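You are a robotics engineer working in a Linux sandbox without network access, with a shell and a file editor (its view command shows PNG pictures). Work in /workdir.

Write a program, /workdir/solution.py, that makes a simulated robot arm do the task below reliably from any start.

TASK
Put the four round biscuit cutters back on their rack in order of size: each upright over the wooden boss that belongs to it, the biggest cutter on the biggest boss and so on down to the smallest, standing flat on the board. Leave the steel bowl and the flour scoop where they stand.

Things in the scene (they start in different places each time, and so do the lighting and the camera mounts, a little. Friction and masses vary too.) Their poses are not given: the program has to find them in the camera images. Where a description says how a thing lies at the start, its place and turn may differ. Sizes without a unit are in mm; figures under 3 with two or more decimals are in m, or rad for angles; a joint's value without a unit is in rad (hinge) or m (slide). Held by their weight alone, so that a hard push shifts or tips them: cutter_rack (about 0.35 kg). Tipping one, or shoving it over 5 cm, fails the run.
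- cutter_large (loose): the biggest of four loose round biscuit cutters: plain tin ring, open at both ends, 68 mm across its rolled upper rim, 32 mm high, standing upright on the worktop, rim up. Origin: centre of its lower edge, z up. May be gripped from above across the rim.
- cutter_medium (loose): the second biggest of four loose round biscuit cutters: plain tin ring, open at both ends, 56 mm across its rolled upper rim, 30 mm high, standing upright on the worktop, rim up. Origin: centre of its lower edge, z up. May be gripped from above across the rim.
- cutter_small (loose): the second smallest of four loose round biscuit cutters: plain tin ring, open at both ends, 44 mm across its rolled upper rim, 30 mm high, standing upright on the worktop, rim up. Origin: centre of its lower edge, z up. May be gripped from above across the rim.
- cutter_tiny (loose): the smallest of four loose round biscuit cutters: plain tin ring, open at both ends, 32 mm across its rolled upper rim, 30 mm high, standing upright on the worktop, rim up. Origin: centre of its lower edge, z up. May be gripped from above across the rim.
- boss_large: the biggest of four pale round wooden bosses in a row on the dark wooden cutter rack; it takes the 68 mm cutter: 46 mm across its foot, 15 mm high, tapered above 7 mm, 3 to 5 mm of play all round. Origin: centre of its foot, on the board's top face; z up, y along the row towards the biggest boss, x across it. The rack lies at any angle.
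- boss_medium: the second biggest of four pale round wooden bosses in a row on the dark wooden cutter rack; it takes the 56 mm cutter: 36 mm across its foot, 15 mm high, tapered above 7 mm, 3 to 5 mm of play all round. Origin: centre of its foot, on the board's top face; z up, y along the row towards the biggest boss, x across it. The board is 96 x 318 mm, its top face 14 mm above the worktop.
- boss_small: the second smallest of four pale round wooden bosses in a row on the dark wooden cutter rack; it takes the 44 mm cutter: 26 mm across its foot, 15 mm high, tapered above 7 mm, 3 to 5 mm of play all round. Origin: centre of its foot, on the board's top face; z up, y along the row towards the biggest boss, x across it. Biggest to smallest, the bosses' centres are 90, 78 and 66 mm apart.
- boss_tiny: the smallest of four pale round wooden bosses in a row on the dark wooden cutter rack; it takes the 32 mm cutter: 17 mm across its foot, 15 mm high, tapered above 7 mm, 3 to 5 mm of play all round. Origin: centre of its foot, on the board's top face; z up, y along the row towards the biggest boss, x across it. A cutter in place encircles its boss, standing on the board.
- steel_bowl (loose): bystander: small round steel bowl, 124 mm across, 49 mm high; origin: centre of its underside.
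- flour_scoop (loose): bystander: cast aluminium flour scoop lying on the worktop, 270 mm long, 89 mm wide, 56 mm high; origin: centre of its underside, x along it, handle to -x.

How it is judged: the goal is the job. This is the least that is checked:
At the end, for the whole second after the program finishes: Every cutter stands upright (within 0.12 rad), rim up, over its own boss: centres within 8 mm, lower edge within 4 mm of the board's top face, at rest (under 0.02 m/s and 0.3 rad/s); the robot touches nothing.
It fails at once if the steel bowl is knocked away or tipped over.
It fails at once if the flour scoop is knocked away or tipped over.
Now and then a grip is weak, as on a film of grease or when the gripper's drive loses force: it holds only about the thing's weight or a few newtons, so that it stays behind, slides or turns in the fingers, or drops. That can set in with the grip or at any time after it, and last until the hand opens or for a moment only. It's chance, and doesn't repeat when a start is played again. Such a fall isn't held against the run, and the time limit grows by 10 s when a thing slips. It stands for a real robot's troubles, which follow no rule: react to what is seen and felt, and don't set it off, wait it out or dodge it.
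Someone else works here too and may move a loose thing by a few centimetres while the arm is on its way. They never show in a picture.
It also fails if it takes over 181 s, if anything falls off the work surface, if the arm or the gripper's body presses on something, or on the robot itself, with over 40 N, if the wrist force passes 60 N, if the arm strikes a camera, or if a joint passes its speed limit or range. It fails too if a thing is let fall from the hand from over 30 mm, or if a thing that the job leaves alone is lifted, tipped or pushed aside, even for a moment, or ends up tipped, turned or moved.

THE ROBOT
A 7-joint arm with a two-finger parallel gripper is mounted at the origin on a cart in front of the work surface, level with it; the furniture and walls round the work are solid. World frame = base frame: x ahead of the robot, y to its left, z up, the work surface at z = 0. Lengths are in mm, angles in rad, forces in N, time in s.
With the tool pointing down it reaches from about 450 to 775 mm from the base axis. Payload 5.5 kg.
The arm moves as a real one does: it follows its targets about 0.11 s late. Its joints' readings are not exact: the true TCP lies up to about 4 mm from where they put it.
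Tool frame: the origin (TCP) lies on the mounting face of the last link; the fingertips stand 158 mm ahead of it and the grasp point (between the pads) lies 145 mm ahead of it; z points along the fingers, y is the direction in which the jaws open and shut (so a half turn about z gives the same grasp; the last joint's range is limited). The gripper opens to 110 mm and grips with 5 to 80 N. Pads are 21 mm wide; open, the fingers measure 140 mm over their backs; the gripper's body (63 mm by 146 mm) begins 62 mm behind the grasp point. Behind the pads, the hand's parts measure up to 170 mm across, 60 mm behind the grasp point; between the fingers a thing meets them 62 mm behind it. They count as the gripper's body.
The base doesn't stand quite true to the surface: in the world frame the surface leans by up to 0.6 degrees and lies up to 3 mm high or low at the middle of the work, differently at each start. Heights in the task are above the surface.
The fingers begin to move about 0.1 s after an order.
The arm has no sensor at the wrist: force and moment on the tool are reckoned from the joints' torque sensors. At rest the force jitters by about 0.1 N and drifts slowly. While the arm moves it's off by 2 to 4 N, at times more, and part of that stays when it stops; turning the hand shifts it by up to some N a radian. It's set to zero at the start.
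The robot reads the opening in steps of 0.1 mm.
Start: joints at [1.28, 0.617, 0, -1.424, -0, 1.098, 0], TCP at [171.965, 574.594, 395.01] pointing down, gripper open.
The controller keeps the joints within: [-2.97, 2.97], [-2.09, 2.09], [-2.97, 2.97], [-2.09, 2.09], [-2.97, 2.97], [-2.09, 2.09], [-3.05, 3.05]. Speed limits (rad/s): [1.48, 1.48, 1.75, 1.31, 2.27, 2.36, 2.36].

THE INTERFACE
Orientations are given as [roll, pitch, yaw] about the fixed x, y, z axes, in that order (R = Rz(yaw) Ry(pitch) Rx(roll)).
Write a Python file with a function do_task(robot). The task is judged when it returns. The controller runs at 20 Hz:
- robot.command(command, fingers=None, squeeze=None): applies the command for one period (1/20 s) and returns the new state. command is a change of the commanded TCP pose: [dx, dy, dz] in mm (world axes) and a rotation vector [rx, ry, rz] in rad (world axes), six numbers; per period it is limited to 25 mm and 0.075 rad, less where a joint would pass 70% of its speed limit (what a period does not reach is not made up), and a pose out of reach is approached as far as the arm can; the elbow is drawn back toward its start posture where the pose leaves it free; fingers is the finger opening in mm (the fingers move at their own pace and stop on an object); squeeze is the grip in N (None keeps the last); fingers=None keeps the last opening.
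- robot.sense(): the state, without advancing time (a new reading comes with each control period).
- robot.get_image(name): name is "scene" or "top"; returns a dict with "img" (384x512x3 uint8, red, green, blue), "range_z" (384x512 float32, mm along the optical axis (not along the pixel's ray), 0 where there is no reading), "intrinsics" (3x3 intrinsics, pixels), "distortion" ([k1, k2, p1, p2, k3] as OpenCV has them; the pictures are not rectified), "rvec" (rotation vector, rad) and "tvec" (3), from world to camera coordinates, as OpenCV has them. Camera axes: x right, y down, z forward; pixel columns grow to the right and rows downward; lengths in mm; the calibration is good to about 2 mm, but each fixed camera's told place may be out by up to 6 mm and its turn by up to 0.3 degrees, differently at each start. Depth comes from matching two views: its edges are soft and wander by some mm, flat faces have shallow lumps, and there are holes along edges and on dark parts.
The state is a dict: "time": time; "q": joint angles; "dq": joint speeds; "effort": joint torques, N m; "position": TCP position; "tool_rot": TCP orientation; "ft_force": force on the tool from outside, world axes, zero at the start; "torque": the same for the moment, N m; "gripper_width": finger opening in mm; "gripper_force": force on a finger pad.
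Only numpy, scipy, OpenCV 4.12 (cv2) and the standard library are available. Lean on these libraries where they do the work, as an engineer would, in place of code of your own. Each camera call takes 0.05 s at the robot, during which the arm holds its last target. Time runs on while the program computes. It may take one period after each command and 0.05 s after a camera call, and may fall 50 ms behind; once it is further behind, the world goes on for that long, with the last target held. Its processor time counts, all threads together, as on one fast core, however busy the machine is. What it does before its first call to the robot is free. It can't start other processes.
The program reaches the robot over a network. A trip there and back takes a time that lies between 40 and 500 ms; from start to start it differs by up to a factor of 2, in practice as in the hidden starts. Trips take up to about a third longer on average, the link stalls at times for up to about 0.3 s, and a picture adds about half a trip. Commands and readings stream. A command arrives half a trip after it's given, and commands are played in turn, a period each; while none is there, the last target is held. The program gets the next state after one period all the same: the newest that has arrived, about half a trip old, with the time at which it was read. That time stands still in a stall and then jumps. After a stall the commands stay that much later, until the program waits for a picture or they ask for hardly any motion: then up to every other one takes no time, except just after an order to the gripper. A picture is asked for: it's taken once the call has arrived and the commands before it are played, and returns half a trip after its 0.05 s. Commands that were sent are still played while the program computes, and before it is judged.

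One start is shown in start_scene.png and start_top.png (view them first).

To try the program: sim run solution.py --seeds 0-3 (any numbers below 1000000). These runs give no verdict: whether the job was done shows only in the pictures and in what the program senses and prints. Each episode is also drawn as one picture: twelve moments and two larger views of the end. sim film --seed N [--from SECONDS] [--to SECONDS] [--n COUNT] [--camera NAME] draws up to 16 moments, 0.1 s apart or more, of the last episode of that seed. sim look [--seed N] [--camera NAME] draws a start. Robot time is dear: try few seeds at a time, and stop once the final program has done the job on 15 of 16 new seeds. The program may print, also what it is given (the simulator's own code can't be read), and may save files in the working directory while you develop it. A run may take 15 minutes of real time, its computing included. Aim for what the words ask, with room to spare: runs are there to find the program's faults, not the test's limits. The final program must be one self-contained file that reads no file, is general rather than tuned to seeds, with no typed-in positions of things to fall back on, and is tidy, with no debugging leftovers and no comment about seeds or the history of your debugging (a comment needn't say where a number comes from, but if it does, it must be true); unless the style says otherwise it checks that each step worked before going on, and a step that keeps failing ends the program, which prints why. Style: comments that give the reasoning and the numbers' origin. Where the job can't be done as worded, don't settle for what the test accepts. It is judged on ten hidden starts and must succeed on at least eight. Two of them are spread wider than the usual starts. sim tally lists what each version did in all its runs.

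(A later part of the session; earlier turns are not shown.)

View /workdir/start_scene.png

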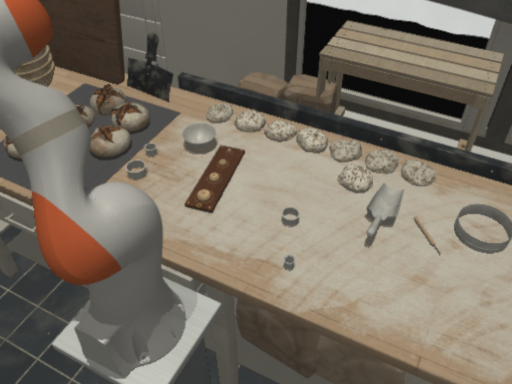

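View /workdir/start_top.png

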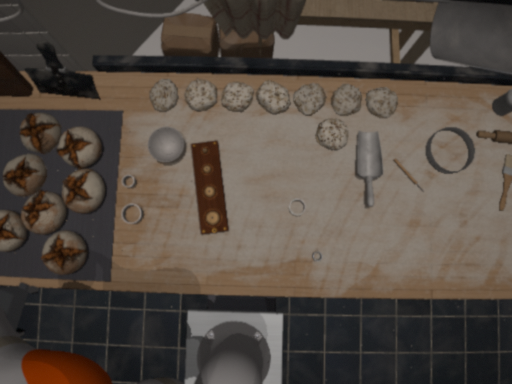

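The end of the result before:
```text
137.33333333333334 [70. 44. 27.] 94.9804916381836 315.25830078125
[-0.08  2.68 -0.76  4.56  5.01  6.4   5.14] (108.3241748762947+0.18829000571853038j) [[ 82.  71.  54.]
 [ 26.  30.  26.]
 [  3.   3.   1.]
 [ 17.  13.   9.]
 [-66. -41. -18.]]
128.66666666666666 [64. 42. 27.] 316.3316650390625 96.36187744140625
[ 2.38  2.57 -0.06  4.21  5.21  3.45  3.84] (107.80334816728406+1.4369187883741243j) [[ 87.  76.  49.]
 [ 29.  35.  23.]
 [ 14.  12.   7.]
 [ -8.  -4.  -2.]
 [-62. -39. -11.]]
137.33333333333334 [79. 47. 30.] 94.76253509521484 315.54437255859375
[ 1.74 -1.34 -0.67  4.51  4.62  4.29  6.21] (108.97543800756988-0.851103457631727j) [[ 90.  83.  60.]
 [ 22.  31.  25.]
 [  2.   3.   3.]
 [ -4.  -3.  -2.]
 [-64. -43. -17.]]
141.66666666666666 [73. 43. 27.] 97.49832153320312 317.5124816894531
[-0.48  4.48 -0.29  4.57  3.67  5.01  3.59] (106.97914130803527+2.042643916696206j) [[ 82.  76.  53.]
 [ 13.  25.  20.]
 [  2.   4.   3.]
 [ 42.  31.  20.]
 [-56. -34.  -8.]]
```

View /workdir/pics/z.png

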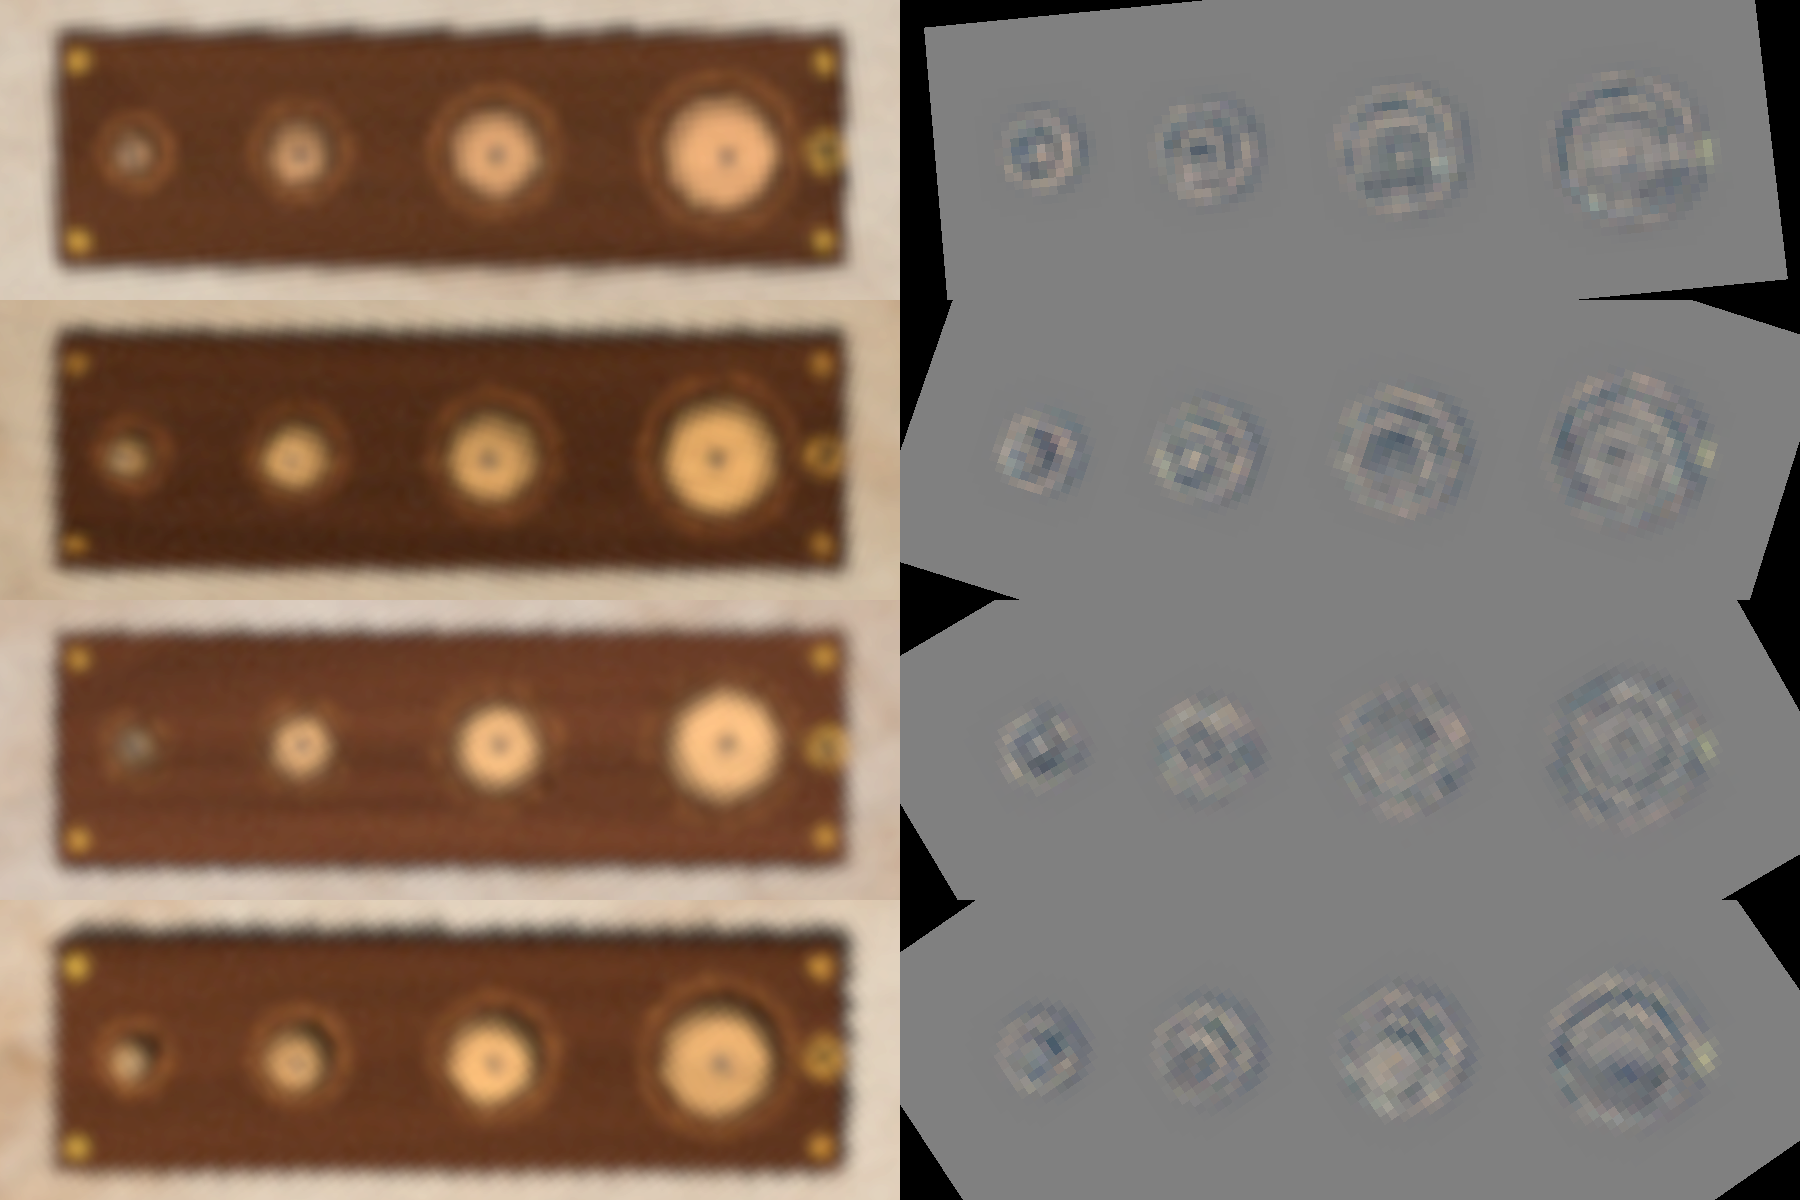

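```bash
cd /workdir; cat > solution.py <<'E'
"""Put four biscuit cutters on their bosses.

The cameras' told poses and the arm's readings can be out by 15 mm together,
and a cutter has 3 to 5 mm of play. The program closes that gap as follows:

* Depth finds the things; its outlines are warped, so their exact places come
  from fitting a rendered model to the top camera's colour picture.
* Two pinches at right angles centre a cutter in the hand. Wherever the hand
  then leaves it, its place is known both to the arm and to the camera, and
  that calibrates one against the other. The first cutter is left on the
  worktop for this; every cutter put on the rack adds a pair.
* The arm is too stiff, and the link too slow, to stop on contact. So the
  fingers never touch anything fixed, and a cutter is held so lightly that it
  slides in the pads when it meets something.

Places in the plane are complex numbers x + iy, in mm. "Map" places are those
the top camera gives; heights on the map are above the worktop.
"""
from dataclasses import dataclass

import cv2
import numpy as np
from scipy import ndimage
from scipy.optimize import least_squares, linear_sum_assignment
from scipy.spatial.transform import Rotation

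# Sizes from the task, biggest first.
NAMES = ("large", "medium", "small", "tiny")
RIM_RADIUS = np.array([68, 56, 44, 32]) / 2
CUTTER_HEIGHT = np.array([32, 30, 30, 30])
BOSS_RADIUS = np.array([46, 36, 26, 17]) / 2
BOSS_HEIGHT, BOSS_SHANK = 15, 7
BOARD_HALF, BOARD_TOP = complex(318, 96) / 2, 14
FINGERTIP, MAX_OPENING = 158, 110

# Measured in pictures: the biggest boss stands 108 mm from the board's middle
# (the others follow by the task's spacings), and a boss's top is 4.5 mm
# smaller in radius than its foot.
BOSS_ALONG = 108 - np.array([0, 90, 168, 234])
BOSS_TAPER = 4.5

# The fingertips stay half a cutter's height above what it stands on: the
# worktop's height is known to about 6 mm, and must be missed either way.
GRIP_HEIGHT = 16
# The pads' friction was measured as about 1, so a cutter slides at about 16 N:
# far above its weight and far below the wrist's limit.
SQUEEZE = 8
# The force reading shifts by up to 3 N with the joints' friction.
BLOCKED_FORCE = 5
# A seated cutter is off by its play (5 mm at most), and measured to 1 mm. One
# that leans on the boss has its rim at least 8 mm off.
SEATED_WITHIN = 6.5
MAX_FAILURES = 4  # for each cutter
PERIOD = 0.05

# The map: 2 mm cells over all of the worktop that the arm can reach.
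CELL, CORNER = 2.0, complex(200, -700)
GRID = CORNER + CELL * (np.arange(340)[:, None] + 1j * np.arange(700))
MIDDLE = complex(600, 0)  # of the arm's reach


class Setback(Exception):
    """A step did not work; the job goes on from a fresh look."""


class GiveUp(Exception):
    """The job cannot go on."""


def cell_of(place):
    """Row and column of the map cells nearest to the places."""
    at = (np.asarray(place) - CORNER) / CELL
    return (np.clip(np.rint(at.real), 0, GRID.shape[0] - 1).astype(int),
            np.clip(np.rint(at.imag), 0, GRID.shape[1] - 1).astype(int))


def distance_to(mask):
    """Distance in mm from every map cell to the nearest cell of the mask."""
    free = (~mask).astype(np.uint8)
    return CELL * cv2.distanceTransform(free, cv2.DIST_L2, cv2.DIST_MASK_5)


# ---------------------------------------------------------------- cameras

class Camera:
    """A fixed camera, levelled so that the worktop it sees is the plane z = 0."""

    def __init__(self, picture):
        self.matrix = picture["intrinsics"]
        self.distortion = picture["distortion"]
        self.rotation = cv2.Rodrigues(picture["rvec"])[0]
        self.eye = -self.rotation.T @ picture["tvec"]
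        rows, columns = picture["range_z"].shape
        self.pixel_rays = self.rays(np.arange(columns), np.arange(rows))

        self.plane = self._fit_worktop(picture["range_z"])
        level = cv2.Rodrigues(np.array([-self.plane[1], self.plane[0], 0]))[0]
        pivot = np.array([MIDDLE.real, MIDDLE.imag, 0])
        self.eye = level @ (self.eye - pivot - [0, 0, self.plane[2]]) + pivot
        self.rotation = self.rotation @ level.T
        self.pixel_rays = self.pixel_rays @ level.T
        self._grid_pixels = {}

    def _fit_worktop(self, depth):
        """Slope along x and y, and height at MIDDLE, of the worktop as told."""
        x, y, z = (self.eye + self.pixel_rays * depth[..., None]).reshape(-1, 3).T
        near = (x > 350) & (np.hypot(x, y) < 800) & (abs(y) < 450) & (abs(z) < 25)
        terms = np.c_[x - MIDDLE.real, y - MIDDLE.imag, np.ones_like(x)][near]
        z = z[near]
        plane = np.array([0, 0, np.median(z)])
        for band in (12, 8, 6, 6, 6):  # narrows to twice the depth's noise
            on = abs(z - terms @ plane) < band
            plane = np.linalg.lstsq(terms[on], z[on], rcond=None)[0]
        return plane

    def rays(self, columns, rows):
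        """Directions through a grid of pixels, of length 1 along the optical axis."""
        pixels = np.dstack(np.meshgrid(columns, rows)).astype(float)
        flat = cv2.undistortPoints(pixels.reshape(-1, 1, 2), self.matrix, self.distortion)
        return np.dstack([flat.reshape(pixels.shape), np.ones(pixels.shape[:2])]) @ self.rotation

    def project(self, places, z):
        points = np.dstack([places.real, places.imag, np.full(places.shape, z)])
        pixels, _ = cv2.projectPoints((points - self.eye).reshape(-1, 3),
                                      cv2.Rodrigues(self.rotation)[0], np.zeros(3),
                                      self.matrix, self.distortion)
        return pixels.reshape(places.shape + (2,)).astype(np.float32)

    def resample(self, image, places, z):
        """The image's values at a 2D array of places at height z."""
        return cv2.remap(image, self.project(places, z), None, cv2.INTER_LINEAR)

    def to_map(self, image, z):
        """The image laid on the map as if all that it shows were at height z."""
        if z not in self._grid_pixels:
            self._grid_pixels[z] = self.project(GRID, z)
        return cv2.remap(image, self._grid_pixels[z], None, cv2.INTER_LINEAR)


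class View:
    """What one picture from the top camera tells."""

    RING_LEVEL = 22  # about the height at which a cutter shows in depth

    def __init__(self, camera, picture):
        self.camera, self.colour = camera, picture["img"]
        known = (picture["range_z"] > 0).astype(np.float32)
        height = camera.eye[2] + camera.pixel_rays[..., 2] * picture["range_z"]
        height = height.astype(np.float32) * known
        cover = cv2.blur(known, (3, 3))
        smooth = cv2.blur(height, (3, 3)) / np.maximum(cover, 1e-3)
        height = np.where(known > 0, height, smooth)

        # Nothing within reach is 130 mm high but the arm, and below the worktop
        # is the floor. Their edges smear over a few pixels.
        other = ((height > 130) | (height < -25) | (cover < 0.3)).astype(np.uint8)
        valid = 1 - cv2.dilate(other, np.ones((5, 5)))
        self.valid = camera.to_map(valid, self.RING_LEVEL) > 0
        self.height = camera.to_map(height, self.RING_LEVEL)

        # For keeping clear of things, each pixel goes to its own true place.
        raised = (valid > 0) & (smooth > 8)
        rays, z = camera.pixel_rays[raised], smooth[raised]
        x, y = (camera.eye + rays * ((z - camera.eye[2]) / rays[:, 2])[:, None]).T[:2]
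        relief = np.zeros(GRID.shape, np.float32)
        np.maximum.at(relief, cell_of(x + 1j * y), z)
        self.relief = cv2.morphologyEx(relief, cv2.MORPH_CLOSE, np.ones((3, 3)))

    def ring_scores(self, rack, size):
        """For each map cell, how well the depth fits that cutter standing there.

        A correlation over the cells that are in view, with the rack taken out.
        Depth blurs the thin wall into a ridge about 14 mm high and 10 mm wide.
        """
        reach = int((RIM_RADIUS[size] + 11) / CELL)
        radius = CELL * np.hypot(*np.mgrid[-reach:reach + 1, -reach:reach + 1])
        window = (radius <= reach * CELL).astype(np.float32)
        ridge = window * np.exp(-0.5 * ((radius - RIM_RADIUS[size] + 2) / 4.5) ** 2)
        valid = self.valid.astype(np.float32)
        height = valid * np.minimum(self.height - rack.blurred_relief, 40)
        count = np.maximum(cv2.filter2D(valid, -1, window), 1)

        def mean(image, kernel):
            return cv2.filter2D(image, -1, kernel) / count

        mean_height, mean_ridge = mean(height, window), mean(valid, ridge)
        covariance = mean(height, ridge) - mean_height * mean_ridge
        height_variance = np.maximum(mean(height ** 2, window) - mean_height ** 2, 1)
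        ridge_variance = np.maximum(mean(valid, ridge ** 2) - mean_ridge ** 2, 1e-3)
        plausible = ((count > 0.85 * window.sum()) & (covariance > 6 * ridge_variance)
                     & (mean_height < 20) & (abs(GRID) < 850))
        return plausible * covariance / np.sqrt(height_variance * ridge_variance)

    def find_rings(self, rack, sizes, allowed):
        """Rough places, by size, of those cutters that stand in the allowed cells."""
        scores = np.array([self.ring_scores(rack, size) * allowed for size in sizes])
        best = scores.max(axis=0)
        # Cutters score 0.7 and more, other things up to 0.5. No two cutters'
        # centres can be as close as 30 mm.
        peaks = np.nonzero((best > 0.55) & (best == cv2.dilate(best, np.ones((21, 21)))))
        table = ndimage.maximum_filter(scores, (1, 5, 5))[:, peaks[0], peaks[1]]
        return {sizes[row]: GRID[peaks][column]
                for row, column in zip(*linear_sum_assignment(table, maximize=True))
                if table[row, column] > 0.5}


# ---------------------------------------------------------------- model fits

def disc(distance, radius):
    """1 inside and 0 outside, with a soft edge so that fits have a gradient."""
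    return np.clip((radius - distance) / 1.5 + 0.5, 0, 1)


class Patch:
    """Part of a colour picture, to be explained by layers of a rendered model.

    Each layer's colour is solved for linearly, so the lighting need not be known.
    """

    FINE = 3    # samples along a pixel's side
    BLUR = 0.6  # of the lens, in pixels

    def __init__(self, view, centres, radii, z):
        """Covers the circles of the given centres and radii at height z."""
        camera = view.camera
        outline = centres[:, None] + radii[:, None] * np.exp(1j * np.arange(0, 6.3, 0.4))
        pixels = camera.project(outline, z).reshape(-1, 2)
        left, top = np.maximum(pixels.min(axis=0) - 1, 0).astype(int)
        right, bottom = (pixels.max(axis=0) + 3).astype(int)
        colour = view.colour[top:bottom, left:right]
        rows, columns = colour.shape[:2]
        self.size = columns, rows

        rays = camera.rays(left - 0.5 + (np.arange(columns * self.FINE) + 0.5) / self.FINE,
                           top - 0.5 + (np.arange(rows * self.FINE) + 0.5) / self.FINE)
        self.slope = ((rays[..., 0] + 1j * rays[..., 1]) / rays[..., 2]).astype(np.complex64)
        self.ground = complex(*camera.eye[:2]) - float(camera.eye[2]) * self.slope
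        inside = np.any([abs(self.at(z) - c) < r for c, r in zip(centres, radii)], axis=0)
        self.weight = self._to_pixels(inside)[:, None]
        self.colour = colour.reshape(-1, 3) * self.weight
        self.background = [np.ones(rows * columns),
                           *np.mgrid[-1:1:rows * 1j, -1:1:columns * 1j].reshape(2, -1)]

    def at(self, z):
        """Where each sample's ray is at height z."""
        return self.ground + z * self.slope

    def _to_pixels(self, layer):
        blurred = cv2.GaussianBlur(layer.astype(np.float32), (0, 0), self.BLUR * self.FINE)
        return cv2.resize(blurred, self.size, interpolation=cv2.INTER_AREA).ravel()

    def fit(self, render, starts):
        """The parameters (in mm) with which render's layers explain the patch best."""
        def misfit(parameters):
            layers = [self._to_pixels(layer) for layer in render(*(parameters - 100))]
            terms = np.column_stack(self.background + layers) * self.weight
            normal = terms.T @ terms + 0.01 * np.eye(terms.shape[1])
            return (self.colour - terms @ np.linalg.solve(normal, terms.T @ self.colour)).ravel()

        # The difference step is relative: offset by 100, it is 0.2 mm throughout.
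        fits = [least_squares(misfit, np.add(start, 100.0), diff_step=2e-3, xtol=2e-4,
                              max_nfev=15) for start in starts]
        return min(fits, key=lambda fit: fit.cost).x - 100


def boss_layers(patch, centre, size):
    """A boss's top, the screw in it, its side, and the side's shading."""
    foot = BOSS_RADIUS[size]
    top_distance = abs(patch.at(BOARD_TOP + BOSS_HEIGHT) - centre)
    top = disc(top_distance, foot - BOSS_TAPER)
    shank = patch.at(BOARD_TOP + BOSS_SHANK) - centre
    side = np.max([disc(abs(patch.at(BOARD_TOP) - centre), foot),
                   disc(abs(shank), foot), top], axis=0) - top
    return np.array([top, disc(top_distance, 3), side,
                     side * shank.real / foot, side * shank.imag / foot])


def cutter_cover(start, slope, size):
    """Whether rays from the cutter's base level meet its rim, or else its wall.

    In the pictures the rim is 3.5 mm wide and the wall 2 mm inside its edge.
    """
    outer, height = RIM_RADIUS[size], float(CUTTER_HEIGHT[size] - 1.5)
    at_rim = abs(start + height * slope)
    rim = disc(at_rim, outer) - disc(at_rim, outer - 3.5)
    closest = np.clip(-(start * np.conj(slope)).real / (abs(slope) ** 2 + 1e-9), 0, height)
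    wall = (disc(abs(start + closest * slope), outer - 1.5)
            * (1 - disc(np.maximum(abs(start), at_rim), outer - 2.5)))
    return rim, wall * (1 - rim)


def measure_cutter(view, rough, size, boss=None):
    """A cutter's exact map place, on the worktop or else round the given boss."""
    base = 0 if boss is None else BOARD_TOP
    margin = 18 if boss is None else 11  # on the rack, stay within the board
    patch = Patch(view, np.array([rough]), np.array([RIM_RADIUS[size] + margin]), base + 15)
    beneath = [] if boss is None else boss_layers(patch, boss, size)

    def render(x, y, shadow_x, shadow_y):
        start = patch.at(base) - complex(rough + complex(x, y))
        rim, wall = cutter_cover(start, patch.slope, size)
        shadow = sum(cutter_cover(start, complex(shadow_x, shadow_y) / 30, size))
        return [rim, wall] + [layer * (1 - rim - wall) for layer in (shadow, *beneath)]

    # The shadow may fall any way, and from above it looks much like the wall.
    x, y, _, _ = patch.fit(render, [(0, 0, 6, 0), (0, 0, -3, 7), (0, 0, -3, -7)])
    return rough + complex(x, y)


class Rack:
    """The rack on the map: its middle, and a unit vector towards the biggest boss."""

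    def __init__(self, view):
        self._find_board(view)
        self._fit_bosses(view)
        along, across = np.meshgrid(np.arange(-180, 181, CELL), np.arange(-70, 71, CELL))
        self._frame = along + 1j * across
        self._first_look = self._straightened(view.camera, view.colour)
        self._draw()

    @property
    def bosses(self):
        return self.middle + self.axis * BOSS_ALONG

    def _find_board(self, view):
        """The board is the dark, reddish, slightly raised rectangle of the right size."""
        colour = view.camera.to_map(view.colour, BOARD_TOP).astype(np.float32)
        grey = colour.mean(axis=2)
        worktop = np.median(grey[view.valid & (abs(view.height) < 5)])
        wood = ((grey < 0.65 * worktop) & (colour[..., 0] > 1.3 * colour[..., 2])
                & (view.height > 4) & (view.height < 40))
        wood = cv2.morphologyEx(wood.astype(np.uint8), cv2.MORPH_OPEN, np.ones((3, 3)))
        outlines, _ = cv2.findContours(wood, cv2.RETR_EXTERNAL, cv2.CHAIN_APPROX_SIMPLE)
        for (column, row), sides, degrees in map(cv2.minAreaRect, outlines):
            if abs(CELL * complex(max(sides), min(sides)) - 2 * BOARD_HALF) < 25:
                break
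        else:
            raise GiveUp("the rack is not to be seen")
        turn = np.radians(degrees + (90 if sides[0] < sides[1] else 0))
        self.middle = CORNER + CELL * complex(row, column)
        # The right way round, the pale bosses lie where they are expected.
        axis = complex(np.sin(turn), np.cos(turn))
        self.axis = max(axis, -axis, key=lambda way: sum(
            grey[abs(GRID - self.middle - way * along) < radius].sum()
            for along, radius in zip(BOSS_ALONG, BOSS_RADIUS)))

    def _fit_bosses(self, view):
        patch = Patch(view, self.bosses, BOSS_RADIUS + 9, BOARD_TOP)

        def pose(x, y, swing):  # swing: the turn, in mm at 100 mm from the middle
            return self.middle + complex(x, y), self.axis * np.exp(1j * swing / 100)

        def render(*change):
            middle, axis = pose(*change)
            return sum(boss_layers(patch, complex(middle + axis * along), size)
                       for size, along in enumerate(BOSS_ALONG))

        self.middle, self.axis = pose(*patch.fit(render, [(0, 0, 0)]))

    def _straightened(self, camera, colour):
        grey = colour.mean(axis=2, dtype=np.float32)
        return camera.resample(grey, self.middle + self.axis * self._frame, BOARD_TOP)

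    def _draw(self):
        local = (GRID - self.middle) / self.axis
        self.board = (abs(local.real) < BOARD_HALF.real) & (abs(local.imag) < BOARD_HALF.imag)
        self.relief = np.float32(BOARD_TOP) * self.board
        for boss, radius in zip(self.bosses, BOSS_RADIUS):
            self.relief[abs(GRID - boss) < radius - BOSS_TAPER / 2] += BOSS_HEIGHT
        self.blurred_relief = cv2.GaussianBlur(self.relief, (0, 0), 3.5 / CELL)

    def follow(self, view):
        """Take up any shift since the first look, by the outline; cutters hide the rest."""
        clear = np.all([abs(self._frame - along) > radius + 12
                        for along, radius in zip(BOSS_ALONG, RIM_RADIUS)], axis=0)
        try:
            _, warp = cv2.findTransformECC(
                self._first_look, self._straightened(view.camera, view.colour),
                np.eye(2, 3, dtype=np.float32), cv2.MOTION_EUCLIDEAN,
                (cv2.TERM_CRITERIA_COUNT | cv2.TERM_CRITERIA_EPS, 60, 1e-6),
                clear.astype(np.uint8), 5)
        except cv2.error:
            raise GiveUp("the rack is no longer where it was") from None
        turn, corner = complex(*warp[:, 0]), self._frame[0, 0]
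        self.middle += self.axis * (corner * (1 - turn) + CELL * complex(*warp[:, 2]))
        self.axis *= turn / abs(turn)
        self._draw()

    def shift_seen_by(self, camera, picture):
        """How far off another camera puts the rack; 0 if it has no clear view."""
        pad = 14  # cells: the two cameras' errors added up
        wide = cv2.copyMakeBorder(self._straightened(camera, picture["img"]),
                                  pad, pad, pad, pad, cv2.BORDER_REPLICATE)
        match = cv2.matchTemplate(wide, self._first_look, cv2.TM_CCOEFF_NORMED)
        _, score, _, (along, across) = cv2.minMaxLoc(match)
        return self.axis * CELL * complex(along - pad, across - pad) if score > 0.8 else 0


class Calibration:
    """Takes map places and heights to the arm's coordinates."""

    def __init__(self, top, scene, scene_shift):
        # The cameras err independently, so their mean is the best first guess.
        self.first_guess = scene_shift / 2
        # The worktop's height varies less than a camera's error in it, and its
        # slope more; the weights shrink each accordingly.
        self.worktop = (top.plane + scene.plane) / 2 * [0.8, 0.8, 0.5]
        self.places, self.offsets = np.zeros(0, complex), np.zeros(0, complex)

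    def add(self, map_place, arm_place):
        self.places = np.append(self.places, map_place)
        self.offsets = np.append(self.offsets, arm_place - map_place - self.first_guess)

    def to_arm(self, place):
        """Gaussian-process regression on the pairs so far.

        The offset is a constant (5 mm) plus a part that drifts by about 0.3
        degrees' worth with distance; a pair is good to about 0.7 mm.
        """
        def covariance(a, b):
            return 5 ** 2 + 2.5 ** 2 * np.exp(-0.5 * (abs(np.subtract.outer(a, b)) / 450) ** 2)

        noise = 0.7 ** 2 * np.eye(len(self.places))
        weights = np.linalg.solve(covariance(self.places, self.places) + noise, self.offsets)
        return place + self.first_guess + covariance(place, self.places) @ weights

    def worktop_z(self, place):
        away = place - MIDDLE
        return self.worktop[0] * away.real + self.worktop[1] * away.imag + self.worktop[2]


# ---------------------------------------------------------------- the arm

class Arm:
    """Moves the hand, pointing down. A pose is a place, the fingertips' z and a yaw."""

    # The links of this type of arm; they reproduce the task's start pose.
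    SHOULDER, UPPER_ARM, FOREARM, WRIST = 360, 420, 400, 126

    def __init__(self, robot):
        self.robot = robot
        self.state = robot.sense()
        self.opening = MAX_OPENING
        self.held_width = None
        self._take_measured_pose()
        self.home = self.place, self.z, self.yaw

    def _take_measured_pose(self):
        x, y, z = self.state["position"]
        self.place, self.z = complex(x, y), z - FINGERTIP
        self.rotation = Rotation.from_euler("xyz", self.state["tool_rot"])
        neutral = self.neutral_yaw(self.place)
        self.yaw = neutral + np.angle(np.exp(1j * (self.state["tool_rot"][2] - neutral)))

    @staticmethod
    def neutral_yaw(place):
        """The yaw at which the last joint is in the middle of its range."""
        return np.angle(place) - np.pi

    def yaw_for(self, jaws, place):
        """The handiest yaw at which the jaws shut along the direction `jaws` (rad)."""
        neutral = self.neutral_yaw(place)
        yaws = jaws + np.pi / 2 + np.pi * np.arange(-5, 4)
        yaws = yaws[abs(yaws - neutral) < 2.3]  # well within the joint's 3.05
        return yaws[np.argmin(abs(yaws - self.yaw))]

    def _step(self, place, z, yaw):
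        rotation = Rotation.from_euler("xyz", [np.pi, 0, yaw])
        shift = place - self.place
        turn = (rotation * self.rotation.inv()).as_rotvec()
        self.state = self.robot.command([shift.real, shift.imag, z - self.z, *turn],
                                        fingers=self.opening, squeeze=SQUEEZE)
        self.place, self.z, self.yaw, self.rotation = place, z, yaw, rotation
        if self.held_width and self.state["gripper_width"] < self.held_width - 6:
            self.held_width = None
            raise Setback("it slipped out of the fingers")

    def wait(self, seconds):
        for _ in range(round(seconds / PERIOD)):
            self._step(self.place, self.z, self.yaw)

    def arc_to(self, place):
        """Places on the way there, swinging round the base to stay within reach."""
        return (np.linspace(abs(self.place), abs(place), 100)
                * np.exp(1j * np.linspace(np.angle(self.place), np.angle(place), 100)))

    def elbow_angles(self, places, z):
        """The elbow's bend, and the upper arm's rise above the horizontal."""
        wrist = abs(places) + 1j * (z + FINGERTIP + self.WRIST - self.SHOULDER)
        a, b = self.UPPER_ARM, self.FOREARM
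        bend = np.arccos(np.clip((abs(wrist) ** 2 - a * a - b * b) / (2 * a * b), -1, 1))
        return bend, np.angle(wrist) + np.angle(a + b * np.exp(1j * bend))

    def follow(self, places, z, yaw, speed):
        """Stream a path from the present pose, turning evenly to the yaw."""
        yaws = np.linspace(self.yaw, yaw, len(places))
        azimuth = np.angle(places)
        bend, rise = self.elbow_angles(places, z)
        # Rates (rad/s) stay under 60% of the joints' limits: from 70% on, the
        # controller cuts a command short and does not make it up.
        rates = ((azimuth, 0.85), (rise, 0.8), (bend, 0.7), (yaws, 1.3), (yaws - azimuth, 1.35))
        durations = np.max([np.hypot(abs(np.diff(places)), np.diff(z)) / speed]
                           + [abs(np.diff(angle)) / rate for angle, rate in rates], axis=0)
        times = np.r_[0, np.cumsum(durations + 1e-6)]
        # A running mean over 0.25 s eases the start and the stop.
        ticks = PERIOD * np.arange(-3, times[-1] / PERIOD + 5)
        for pose in zip(*(np.convolve(np.interp(ticks, times, values), np.ones(5) / 5, "valid")
                          for values in (places, z, yaws))):
            self._step(*pose)

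    def move(self, place=None, z=None, yaw=None, speed=120):
        """Go straight to a pose; what is not given stays as it is."""
        places = self.arc_to(self.place if place is None else place)
        self.follow(places, np.linspace(self.z, self.z if z is None else z, len(places)),
                    self.yaw if yaw is None else yaw, speed)

    def settle(self):
        """Wait until the readings show the arm at its target, making up any shortfall."""
        place, z, yaw = self.place, self.z, self.yaw
        for _ in range(2):
            for _ in range(round(2 / PERIOD)):  # a slow trip, a stall and the arm's lag
                self.wait(PERIOD)
                x, y, tool_z = self.state["position"]
                turn = np.angle(np.exp(1j * (self.state["tool_rot"][2] - yaw)))
                if np.hypot(abs(complex(x, y) - place), tool_z - FINGERTIP - z) < 0.7 \
                        and abs(turn) < 0.03:
                    return
            self._take_measured_pose()
            self.move(place, z, yaw, speed=40)
        raise Setback("the arm does not reach its target")

    def upward_force(self):
        readings = []
        for _ in range(3):
            self.wait(PERIOD)
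            readings.append(self.state["ft_force"][2])
        return np.mean(readings)

    def _move_fingers(self, opening):
        """At 80 mm/s: left to their own pace the fingers would kick a cutter about."""
        steps = int(abs(opening - self.opening) / (80 * PERIOD)) + 1
        for self.opening in np.linspace(self.opening, opening, steps + 1)[1:]:
            self.wait(PERIOD)

    def pinch(self, width):
        """Shut on a thing of about that width; returns the width at which they stop."""
        self._move_fingers(width - 16)
        still_since, last = self.state["time"], self.state["gripper_width"]
        for _ in range(round(2 / PERIOD)):
            self.wait(PERIOD)
            if abs(self.state["gripper_width"] - last) > 0.3:
                still_since, last = self.state["time"], self.state["gripper_width"]
            stopped = self.state["gripper_force"] > SQUEEZE / 2 or last < self.opening + 1
            if stopped and self.state["time"] - still_since > 0.12:
                break
        return self.state["gripper_width"]

    def open(self, opening):
        """Let go, and wait until the fingers are seen to be open."""
        self.held_width = None
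        self.opening = max(self.opening, self.state["gripper_width"])
        self._move_fingers(opening)
        for _ in range(round(3 / PERIOD)):
            if self.state["gripper_width"] > opening - 6:
                return
            self.wait(PERIOD)
        raise GiveUp("the fingers do not open")

    def hides(self, eye, target, radius, place, z, yaw):
        """Whether the arm in that pose would hide part of a circle from the eye.

        The arm is a chain of balls, wider at the elbow because that sways.
        """
        _, rise = self.elbow_angles(place, z)
        elbow = self.UPPER_ARM * np.cos(rise) * place / abs(place)
        jaws = 1j * np.exp(1j * yaw)
        chain = np.array([(0, self.SHOULDER, 90),
                          (elbow, self.SHOULDER + self.UPPER_ARM * np.sin(rise), 110),
                          (place, z + FINGERTIP + self.WRIST, 80),
                          (place, z + FINGERTIP, 50),
                          (place + 50 * jaws, z + 100, 42), (place + 55 * jaws, z, 20),
                          (place + 50 * jaws, z + 100, 42), (place - 50 * jaws, z + 100, 42),
                          (place - 55 * jaws, z, 20)])
        centres, heights, radii = np.linspace(chain[:-1], chain[1:], 8).reshape(-1, 3).T
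        under_eye, scale = complex(*eye[:2]), eye[2] / (eye[2] - heights.real)
        gaps = abs(under_eye + (centres - under_eye) * scale - target) - radii.real * scale
        return gaps.min() < radius


# ---------------------------------------------------------------- the job

@dataclass
class Grip:
    """How to take a cutter: the jaws' direction for each pinch, and the room there."""
    directions: tuple
    opening: float
    turn_in_place: bool


class Job:
    def __init__(self, robot):
        self.robot, self.arm = robot, Arm(robot)
        top, scene = robot.get_image("top"), robot.get_image("scene")
        self.camera, scene_camera = Camera(top), Camera(scene)
        view = View(self.camera, top)
        self.rack = Rack(view)
        self.calibration = Calibration(self.camera, scene_camera,
                                       self.rack.shift_seen_by(scene_camera, scene))
        self.relief = view.relief
        self.worktop = view.valid
        self.seated, self.loose = {}, {}  # map places, by size
        self.left = None  # size and arm place of the centred cutter just let go
        self.survey(view)

    # ---- looking

    def look(self):
        self.arm.wait(0.15)  # the arm follows that much late
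        view = View(self.camera, self.robot.get_image("top"))
        self.relief = np.where(view.valid, view.relief, self.relief)
        return view

    def free_of_seated(self):
        free = np.ones(GRID.shape, bool)
        for size, place in self.seated.items():
            free &= abs(GRID - place) > RIM_RADIUS[size]
        return free

    def survey(self, view):
        """From the parked pose, clear of the arm and its shadow: find where all stands."""
        self.rack.follow(view)
        self.seated = {}
        for size, boss in enumerate(self.rack.bosses):
            near = abs(GRID - boss) < 10
            scores = view.ring_scores(self.rack, size)[near]
            if scores.max() > 0.5:
                place = measure_cutter(view, GRID[near][scores.argmax()], size, boss)
                if abs(place - boss) < SEATED_WITHIN:
                    self.seated[size] = place
        sizes = [size for size in range(4) if size not in self.seated]
        self.loose = view.find_rings(self.rack, sizes, self.free_of_seated()) if sizes else {}

        if self.left:
            size, arm_place = self.left
            place = self.seated.get(size)
            if size in self.loose and not self.on_rack(size):
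                place = measure_cutter(view, self.loose[size], size)
            # Further off than the errors allow, it has moved since it was let go.
            doubt = 7 if len(self.calibration.places) else 15
            if place is not None and abs(self.calibration.to_arm(place) - arm_place) < doubt:
                self.calibration.add(place, arm_place)
            else:
                self.left = None

    def on_rack(self, size):
        """Whether a loose cutter stands on the rack or leans on it."""
        return distance_to(self.rack.board)[cell_of(self.loose[size])] < RIM_RADIUS[size] - 6

    def obstacles(self, but=None):
        """Heights on the map of everything but the given loose cutter."""
        # Depth rounds off thin edges, so what is known is drawn at its true height.
        relief = np.where(self.relief > 0, self.relief + 8, 0)
        relief[distance_to(self.rack.board) < 6] = 0
        if but is not None:
            relief[abs(GRID - self.loose[but]) < RIM_RADIUS[but] + 12] = 0
        relief = np.maximum(relief, self.rack.relief)
        for size, place in {**self.loose, **self.seated}.items():
            if size != but:
                base = BOARD_TOP if self.rack.board[cell_of(place)] else 0
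                relief[abs(GRID - place) < RIM_RADIUS[size]] = base + CUTTER_HEIGHT[size]
        return relief

    # ---- moving about

    def floor_along(self, places, relief, radius):
        """The z of the highest thing within the radius of each of the arm's places."""
        raised = relief > 0
        near = abs(GRID[raised][::3] - (places - self.calibration.first_guess)[:, None]) < radius
        return (near * relief[raised][::3]).max(axis=1) + self.calibration.worktop_z(places)

    def fly(self, place, z, yaw):
        """Move the empty hand there, its fingertips 25 mm over all that is on the way."""
        arm = self.arm
        places = arm.arc_to(place)
        floor = self.floor_along(places, self.obstacles(), 90) + 25
        ramps = (floor - abs(places - places[:, None])).max(axis=1)  # at 45 degrees
        if ramps[0] > arm.z:
            arm.move(z=ramps[0])
        arm.follow(places, np.maximum(np.linspace(arm.z, z, len(places)), ramps), yaw, 420)

    def hover_z(self, place):
        """High enough for the fingertips to pass over a cutter, even one on the rack."""
        return self.calibration.worktop_z(place) + 70

    def park(self):
        self.arm.move(z=max(self.arm.z, self.hover_z(self.arm.place)))
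        self.fly(*self.arm.home)

    # ---- taking a cutter

    def plan_grip(self, size):
        """Two jaw directions, as near a right angle as can be, with room for the fingers."""
        place, radius = self.loose[size], RIM_RADIUS[size]
        relief = self.obstacles(but=size)
        to_low = distance_to(relief > (BOARD_TOP if self.on_rack(size) else 0))
        to_high = distance_to(relief > GRIP_HEIGHT + 60)  # the hand's body is 73 mm up
        directions = np.radians(np.arange(0, 180, 10))

        def room(distances, inner, outer, half_width):
            along = np.linspace(inner, outer, 8)
            points = (np.r_[along, -along][:, None] + 1j * half_width * np.linspace(-1, 1, 5))
            turned = place + np.exp(1j * directions)[:, None] * points.ravel()
            return distances[cell_of(turned)].min(axis=1)

        # A cutter's place is in doubt by more before the first calibration pair.
        gaps = (13, 9, 6) if len(self.calibration.places) else (20, 15, 11)
        plans = []
        for gap in gaps:
            inner = min(radius + gap, MAX_OPENING / 2)
            # A finger is 15 mm thick and 21 mm wide at the pad, and stouter above.
            rooms = np.minimum(room(to_low, radius + 3, inner + 18, 13), room(to_high, 0, 85, 32))
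            plans += [self._best_pair(directions, rooms, 2 * inner, gap)]
        merit, grip = max(plans, key=lambda plan: plan[0])
        if merit < 0:
            raise Setback("there is no room for the fingers round it")
        return grip

    def _best_pair(self, directions, rooms, opening, gap):
        """Merit and plan of the best two directions, given the room in each."""
        plenty = 14
        first, second = np.meshgrid(directions, directions, indexing="ij")
        room = np.minimum(np.minimum.outer(rooms, rooms), plenty)
        # Room counts first, then the angle between the two, then a short turn.
        merit = (np.minimum(room, gap) + room + 8 * abs(np.sin(second - first))
                 + 0.1 * abs(np.sin(first - np.angle(self.arm.place))))
        merit[room < 3] = -1
        a, b = np.unravel_index(merit.argmax(), merit.shape)
        return merit[a, b], Grip((directions[a], directions[b]), opening, rooms.min() >= plenty)

    def approach(self, size):
        """Bring the open hand over the cutter, and return the plan for gripping it.

        It may have been moved meanwhile, and a finger that came down on it would
        pass the force limit. So look once more, from as close as the camera allows.
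        """
        arm, radius = self.arm, RIM_RADIUS[size]
        grip = self.plan_grip(size)
        arm.opening = grip.opening
        for view_margin in (25, 90):
            target = self.loose[size]
            z, yaw = self.hover_z(target), arm.yaw_for(grip.directions[0], target)
            beside = [target * np.exp(1j * side * step / abs(target))
                      for step in range(60, 420, 20) for side in (1, -1)]
            self.fly(next((place for place in beside if not arm.hides(
                self.camera.eye, target, radius + view_margin, place, z, yaw)), beside[-2]), z, yaw)
            found = self.look().find_rings(self.rack, list(self.loose), self.free_of_seated())
            self.loose.update(found)
            if size in found:
                break
        else:
            raise Setback("it is no longer where it was")
        if abs(self.loose[size] - target) > 5:
            print(f"the {NAMES[size]} cutter has been moved")
            self.left = None
        grip = self.plan_grip(size)
        arm.opening = grip.opening
        place = self.calibration.to_arm(self.loose[size])
        if self.left and self.left[0] == size:  # it still stands as it was centred
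            place, grip.directions = self.left[1], grip.directions[:1]
        self.left = None
        arm.move(place, max(z, arm.z), arm.yaw_for(grip.directions[0], place), speed=250)
        arm.settle()
        return grip

    def take(self, size):
        """Grip the cutter, centred in the hand. Returns the opening that frees it."""
        arm, diameter = self.arm, 2 * RIM_RADIUS[size]
        grip = self.approach(size)
        # One that leans on the rack has its low side's rim lower than usual.
        height = BOARD_TOP + 11 if self.on_rack(size) else GRIP_HEIGHT
        grip_z = self.calibration.worktop_z(arm.place) + height
        arm.move(z=grip_z, speed=80)
        arm.wait(0.1)
        width = arm.pinch(diameter)
        for direction in grip.directions[1:]:
            if width < diameter - 12:
                break
            arm.open(grip.opening)
            if not grip.turn_in_place:
                arm.move(z=grip_z + 50)
            arm.move(yaw=arm.yaw_for(direction, arm.place))
            if not grip.turn_in_place:
                arm.move(z=grip_z, speed=80)
            arm.wait(0.1)
            width = arm.pinch(diameter)
        # The pads read about 1.5 mm less than the rim; the sizes are 12 mm apart.
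        if abs(width - (diameter - 1.5)) > 4:
            arm.open(grip.opening)
            raise Setback(f"the fingers shut at {width:.0f} mm")
        arm.held_width = width
        return grip.opening

    # ---- putting it down

    def carry(self, size, place, yaw, lowest_z):
        """Carry the cutter over the place, low so that it lands upright if it slips."""
        arm = self.arm
        places = arm.arc_to(place)
        floor = self.floor_along(places, self.obstacles(but=size), RIM_RADIUS[size] + 25)
        # Clearance for a cutter that has slid down to the fingertips; the path
        # never dips, so the fingers cannot come down on one that has dropped.
        z = np.maximum(floor + GRIP_HEIGHT + 16, arm.z + 22)
        z[-1] = max(z[-1], lowest_z)
        z = np.maximum.accumulate((z - abs(places - places[:, None])).max(axis=1))
        arm.move(z=z[0], speed=80)
        arm.follow(places, z, yaw, 170)

    def let_go(self, size, opening):
        self.left = size, self.arm.place
        self.arm.open(opening)

    def seat(self, size):
        """Lower the cutter in the hand over its boss."""
        arm = self.arm
        place = self.calibration.to_arm(self.rack.bosses[size])
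        seat_z = self.calibration.worktop_z(place) + BOARD_TOP + GRIP_HEIGHT
        # With the jaws across the row, the fingers stay clear of the neighbours.
        yaw = arm.yaw_for(np.angle(self.rack.axis) + np.pi / 2, place)
        self.carry(size, place, yaw, seat_z + BOSS_HEIGHT + 10)
        arm.move(z=seat_z + BOSS_HEIGHT + 5, speed=60)
        arm.settle()
        free = arm.upward_force()
        arm.move(z=seat_z + 4, speed=25)  # past the taper, and short of the board
        arm.settle()
        if arm.upward_force() - free > BLOCKED_FORCE:
            self.set_aside(size)
            raise Setback("it did not go over its boss")
        arm.move(z=seat_z - 2, speed=20)
        arm.wait(0.15)
        self.let_go(size, 2 * RIM_RADIUS[size] + 16)

    def set_aside(self, size):
        """Stand the cutter in the hand on the nearest free part of the worktop."""
        arm = self.arm
        room = distance_to((self.obstacles(but=size) > 0) | ~self.worktop)
        free = GRID[(room > RIM_RADIUS[size] + 50) & (abs(GRID) > 470) & (abs(GRID) < 750)]
        if not len(free):
            raise GiveUp("there is no free place on the worktop")
        spot = free[abs(free - arm.place).argmin()]
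        place = self.calibration.to_arm(spot)
        self.carry(size, place, arm.yaw, arm.z)
        # It may sit up to 6 mm higher in the fingers than when taken from the worktop.
        down_z = self.calibration.worktop_z(place) + GRIP_HEIGHT - 4
        arm.move(z=down_z + 22, speed=60)
        arm.settle()
        arm.move(z=down_z, speed=25)
        arm.wait(0.15)
        self.loose[size] = spot
        self.let_go(size, 2 * RIM_RADIUS[size] + 24)

    # ---- the whole

    def work_on(self, size):
        """One trip from the parked pose; True if it meant to seat the cutter."""
        if size not in self.loose:
            raise Setback("it is not to be seen standing upright")
        askew = self.on_rack(size)
        opening = self.take(size)
        if askew:  # it may be tilted in the hand; the worktop will right it
            self.set_aside(size)
        elif not len(self.calibration.places):
            self.let_go(size, opening)
        else:
            self.seat(size)
            return True
        return False

    def run(self):
        trips, failures = [0] * 4, [0] * 4
        while len(self.seated) < 4:
            # Biggest first: it has the most play while the calibration is roughest.
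            size = min((size for size in range(4) if size not in self.seated),
                       key=lambda size: size not in self.loose)
            trips[size] += 1
            problem = None
            try:
                if self.work_on(size):
                    problem = "it is not seated"
            except Setback as setback:
                problem = str(setback)
                if self.arm.held_width:
                    raise GiveUp(f"{NAMES[size]} cutter in the hand: {problem}") from None
            self.park()
            self.survey(self.look())
            if problem and size not in self.seated:
                print(f"{NAMES[size]} cutter: {problem}")
                failures[size] += 1
            if size not in self.seated and (failures[size] >= MAX_FAILURES
                                            or trips[size] >= 2 * MAX_FAILURES):
                raise GiveUp(f"the {NAMES[size]} cutter keeps failing")
        print("all four cutters are seated, off their bosses' centres by",
              ", ".join(f"{abs(self.seated[size] - boss):.1f}"
                        for size, boss in enumerate(self.rack.bosses)), "mm")


def do_task(robot):
    try:
        Job(robot).run()
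    except GiveUp as reason:
        print("Stopped:", reason)
E
cat > dbg_tail.py <<'E'

# ======== development wrapper
import pickle, os, time as _t, traceback
class _R:
    def __init__(s,r): s.r=r; s.log=[]; s.pics=[]; s.tag=''
    def sense(s): return s.r.sense()
    def command(s,c,**k):
        st=s.r.command(c,**k); s.log.append((s.tag,k.get('fingers'),st)); return st
    def get_image(s,n):
        p=s.r.get_image(n); s.pics.append((n,s.r.sense()['time'],p)); return p
def _c(z): return '(%.1f,%.1f)'%(z.real,z.imag)
def _wrap(cls,name,after=None):
    f=getattr(cls,name)
    def g(self,*a,**k):
        _W.tag=name
        r=f(self,*a,**k)
        if after:
            m=after(self,a,r)
            if m: print('%6.1f %s %s'%(_W.sense()['time'],name,m))
        return r
    setattr(cls,name,g)
_wrap(Job,'survey',lambda s,a,r:'rack %s %.3f seated %s loose %s off %s'%(_c(s.rack.middle),np.angle(s.rack.axis),{k:_c(v-s.rack.bosses[k]) for k,v in s.seated.items()},{k:_c(v) for k,v in s.loose.items()},[_c(o) for o in s.calibration.offsets[-1:]])+('' if len(s.calibration.offsets) else ' guess '+_c(s.calibration.first_guess)+str(s.calibration.worktop.round(4))))
_wrap(Job,'approach',lambda s,a,r:'%d %s %s open %d inplace %s'%(a[0],_c(s.loose[a[0]]),np.degrees(r.directions).round(),r.opening,r.turn_in_place))
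_wrap(Arm,'pinch',lambda s,a,r:'%.1f'%r)
_wrap(Arm,'upward_force',lambda s,a,r:'%.1f'%r)
_wrap(Job,'carry'); _wrap(Job,'park'); _wrap(Job,'let_go',lambda s,a,r:'fzmax %.1f'%max(l[2]['ft_force'][2] for l in _W.log[-30:]))
_do=do_task
def do_task(robot):
    global _W
    _W=_R(robot)
    try: _do(_W)
    finally:
        e=_W.pics[0][2]['tvec']
        pickle.dump((_W.log,_W.pics),open('data/r_%d_%d.pkl'%(abs(e[0])*10,e[1]*10),'wb')); print('saved r_%d_%d'%(abs(e[0])*10,e[1]*10))
E
cat > off.py <<'E'
import solution as S, pickle, glob, time, numpy as np
class F:
    def __init__(s,D): s.D=D
    def sense(s): return s.D['s']
    def get_image(s,n): return s.D[n][0]
for f in sorted(glob.glob('data/g*')):
    t=time.process_time(); j=S.Job(F(pickle.load(open(f,'rb')))); print(time.process_time()-t,np.round(j.rack.bosses,1),j.loose,j.seated,j.calibration.first_guess,j.calibration.worktop)
    t=time.process_time()
    for k in range(4): print(j.plan_grip(k))
    print(time.process_time()-t)
E
OMP_NUM_THREADS=1 python3 off.py
```

```text
1.2543470129999998 [568.8-197.8j 560. -108.2j 552.5 -30.6j 546.1 +35.1j] {0: np.complex128(546+300j), 1: np.complex128(498-372j), 2: np.complex128(586-322j), 3: np.complex128(388+254j)} {} (-7.768506719051273-2.765918175950841j) [-3.01266650e-03  6.89681327e-03  3.06158019e+00]
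Grip(directions=(np.float64(2.792526803190927), np.float64(1.2217304763960306)), opening=np.float64(108.0), turn_in_place=np.True_)
Grip(directions=(np.float64(2.792526803190927), np.float64(1.2217304763960306)), opening=np.float64(96.0), turn_in_place=np.False_)
Grip(directions=(np.float64(2.792526803190927), np.float64(1.2217304763960306)), opening=np.float64(84.0), turn_in_place=np.False_)
Grip(directions=(np.float64(2.792526803190927), np.float64(1.2217304763960306)), opening=np.float64(72.0), turn_in_place=np.True_)
0.057718893999999965
1.1921226979999997 [618.9 -36.7j 647.8 +48.5j 672.8+122.4j 694. +184.9j] {0: np.complex128(388+208j), 1: np.complex128(544+280j), 2: np.complex128(592-280j), 3: np.complex128(474-306j)} {} (0.931208865023879-3.483224088355634j) [-0.00713995  0.00274698 -1.9894935 ]
Grip(directions=(np.float64(2.792526803190927), np.float64(1.2217304763960306)), opening=np.float64(108.0), turn_in_place=np.True_)
Grip(directions=(np.float64(2.792526803190927), np.float64(1.2217304763960306)), opening=np.float64(96.0), turn_in_place=np.True_)
Grip(directions=(np.float64(2.792526803190927), np.float64(1.2217304763960306)), opening=np.float64(84.0), turn_in_place=np.True_)
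Grip(directions=(np.float64(2.792526803190927), np.float64(1.2217304763960306)), opening=np.float64(72.0), turn_in_place=np.True_)
0.05926503400000005
1.113290681 [416.9+115.9j 461.3 +37.7j 499.8 -30.2j 532.4 -87.6j] {0: np.complex128(640+286j), 1: np.complex128(316+362j), 2: np.complex128(418-206j), 3: np.complex128(548-314j)} {} (-3.596278725196029+0.258416970616147j) [ 8.73095628e-03  3.88018275e-04 -5.09325958e-01]
Grip(directions=(np.float64(2.792526803190927), np.float64(1.2217304763960306)), opening=np.float64(108.0), turn_in_place=np.True_)
Grip(directions=(np.float64(2.792526803190927), np.float64(1.2217304763960306)), opening=np.float64(96.0), turn_in_place=np.True_)
Grip(directions=(np.float64(2.792526803190927), np.float64(1.2217304763960306)), opening=np.float64(84.0), turn_in_place=np.True_)
Grip(directions=(np.float64(2.792526803190927), np.float64(1.2217304763960306)), opening=np.float64(72.0), turn_in_place=np.True_)
0.059432226999999394
0.9866520860000003 [652.8 -26.3j 603.8 +49.2j 561.4+114.7j 525.5+170.1j] {0: np.complex128(642-314j), 1: np.complex128(642+292j), 2: np.complex128(478-338j), 3: np.complex128(468+314j)} {} (-7.754650106727695+0.9302697040257466j) [0.00370511 0.00788965 1.67803651]
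Grip(directions=(np.float64(2.6179938779914944), np.float64(1.0471975511965976)), opening=np.float64(98.0), turn_in_place=np.False_)
Grip(directions=(np.float64(2.0943951023931953), np.float64(0.5235987755982988)), opening=np.float64(96.0), turn_in_place=np.False_)
Grip(directions=(np.float64(2.792526803190927), np.float64(1.2217304763960306)), opening=np.float64(84.0), turn_in_place=np.True_)
Grip(directions=(np.float64(2.792526803190927), np.float64(1.2217304763960306)), opening=np.float64(72.0), turn_in_place=np.True_)
0.05072696700000012
```

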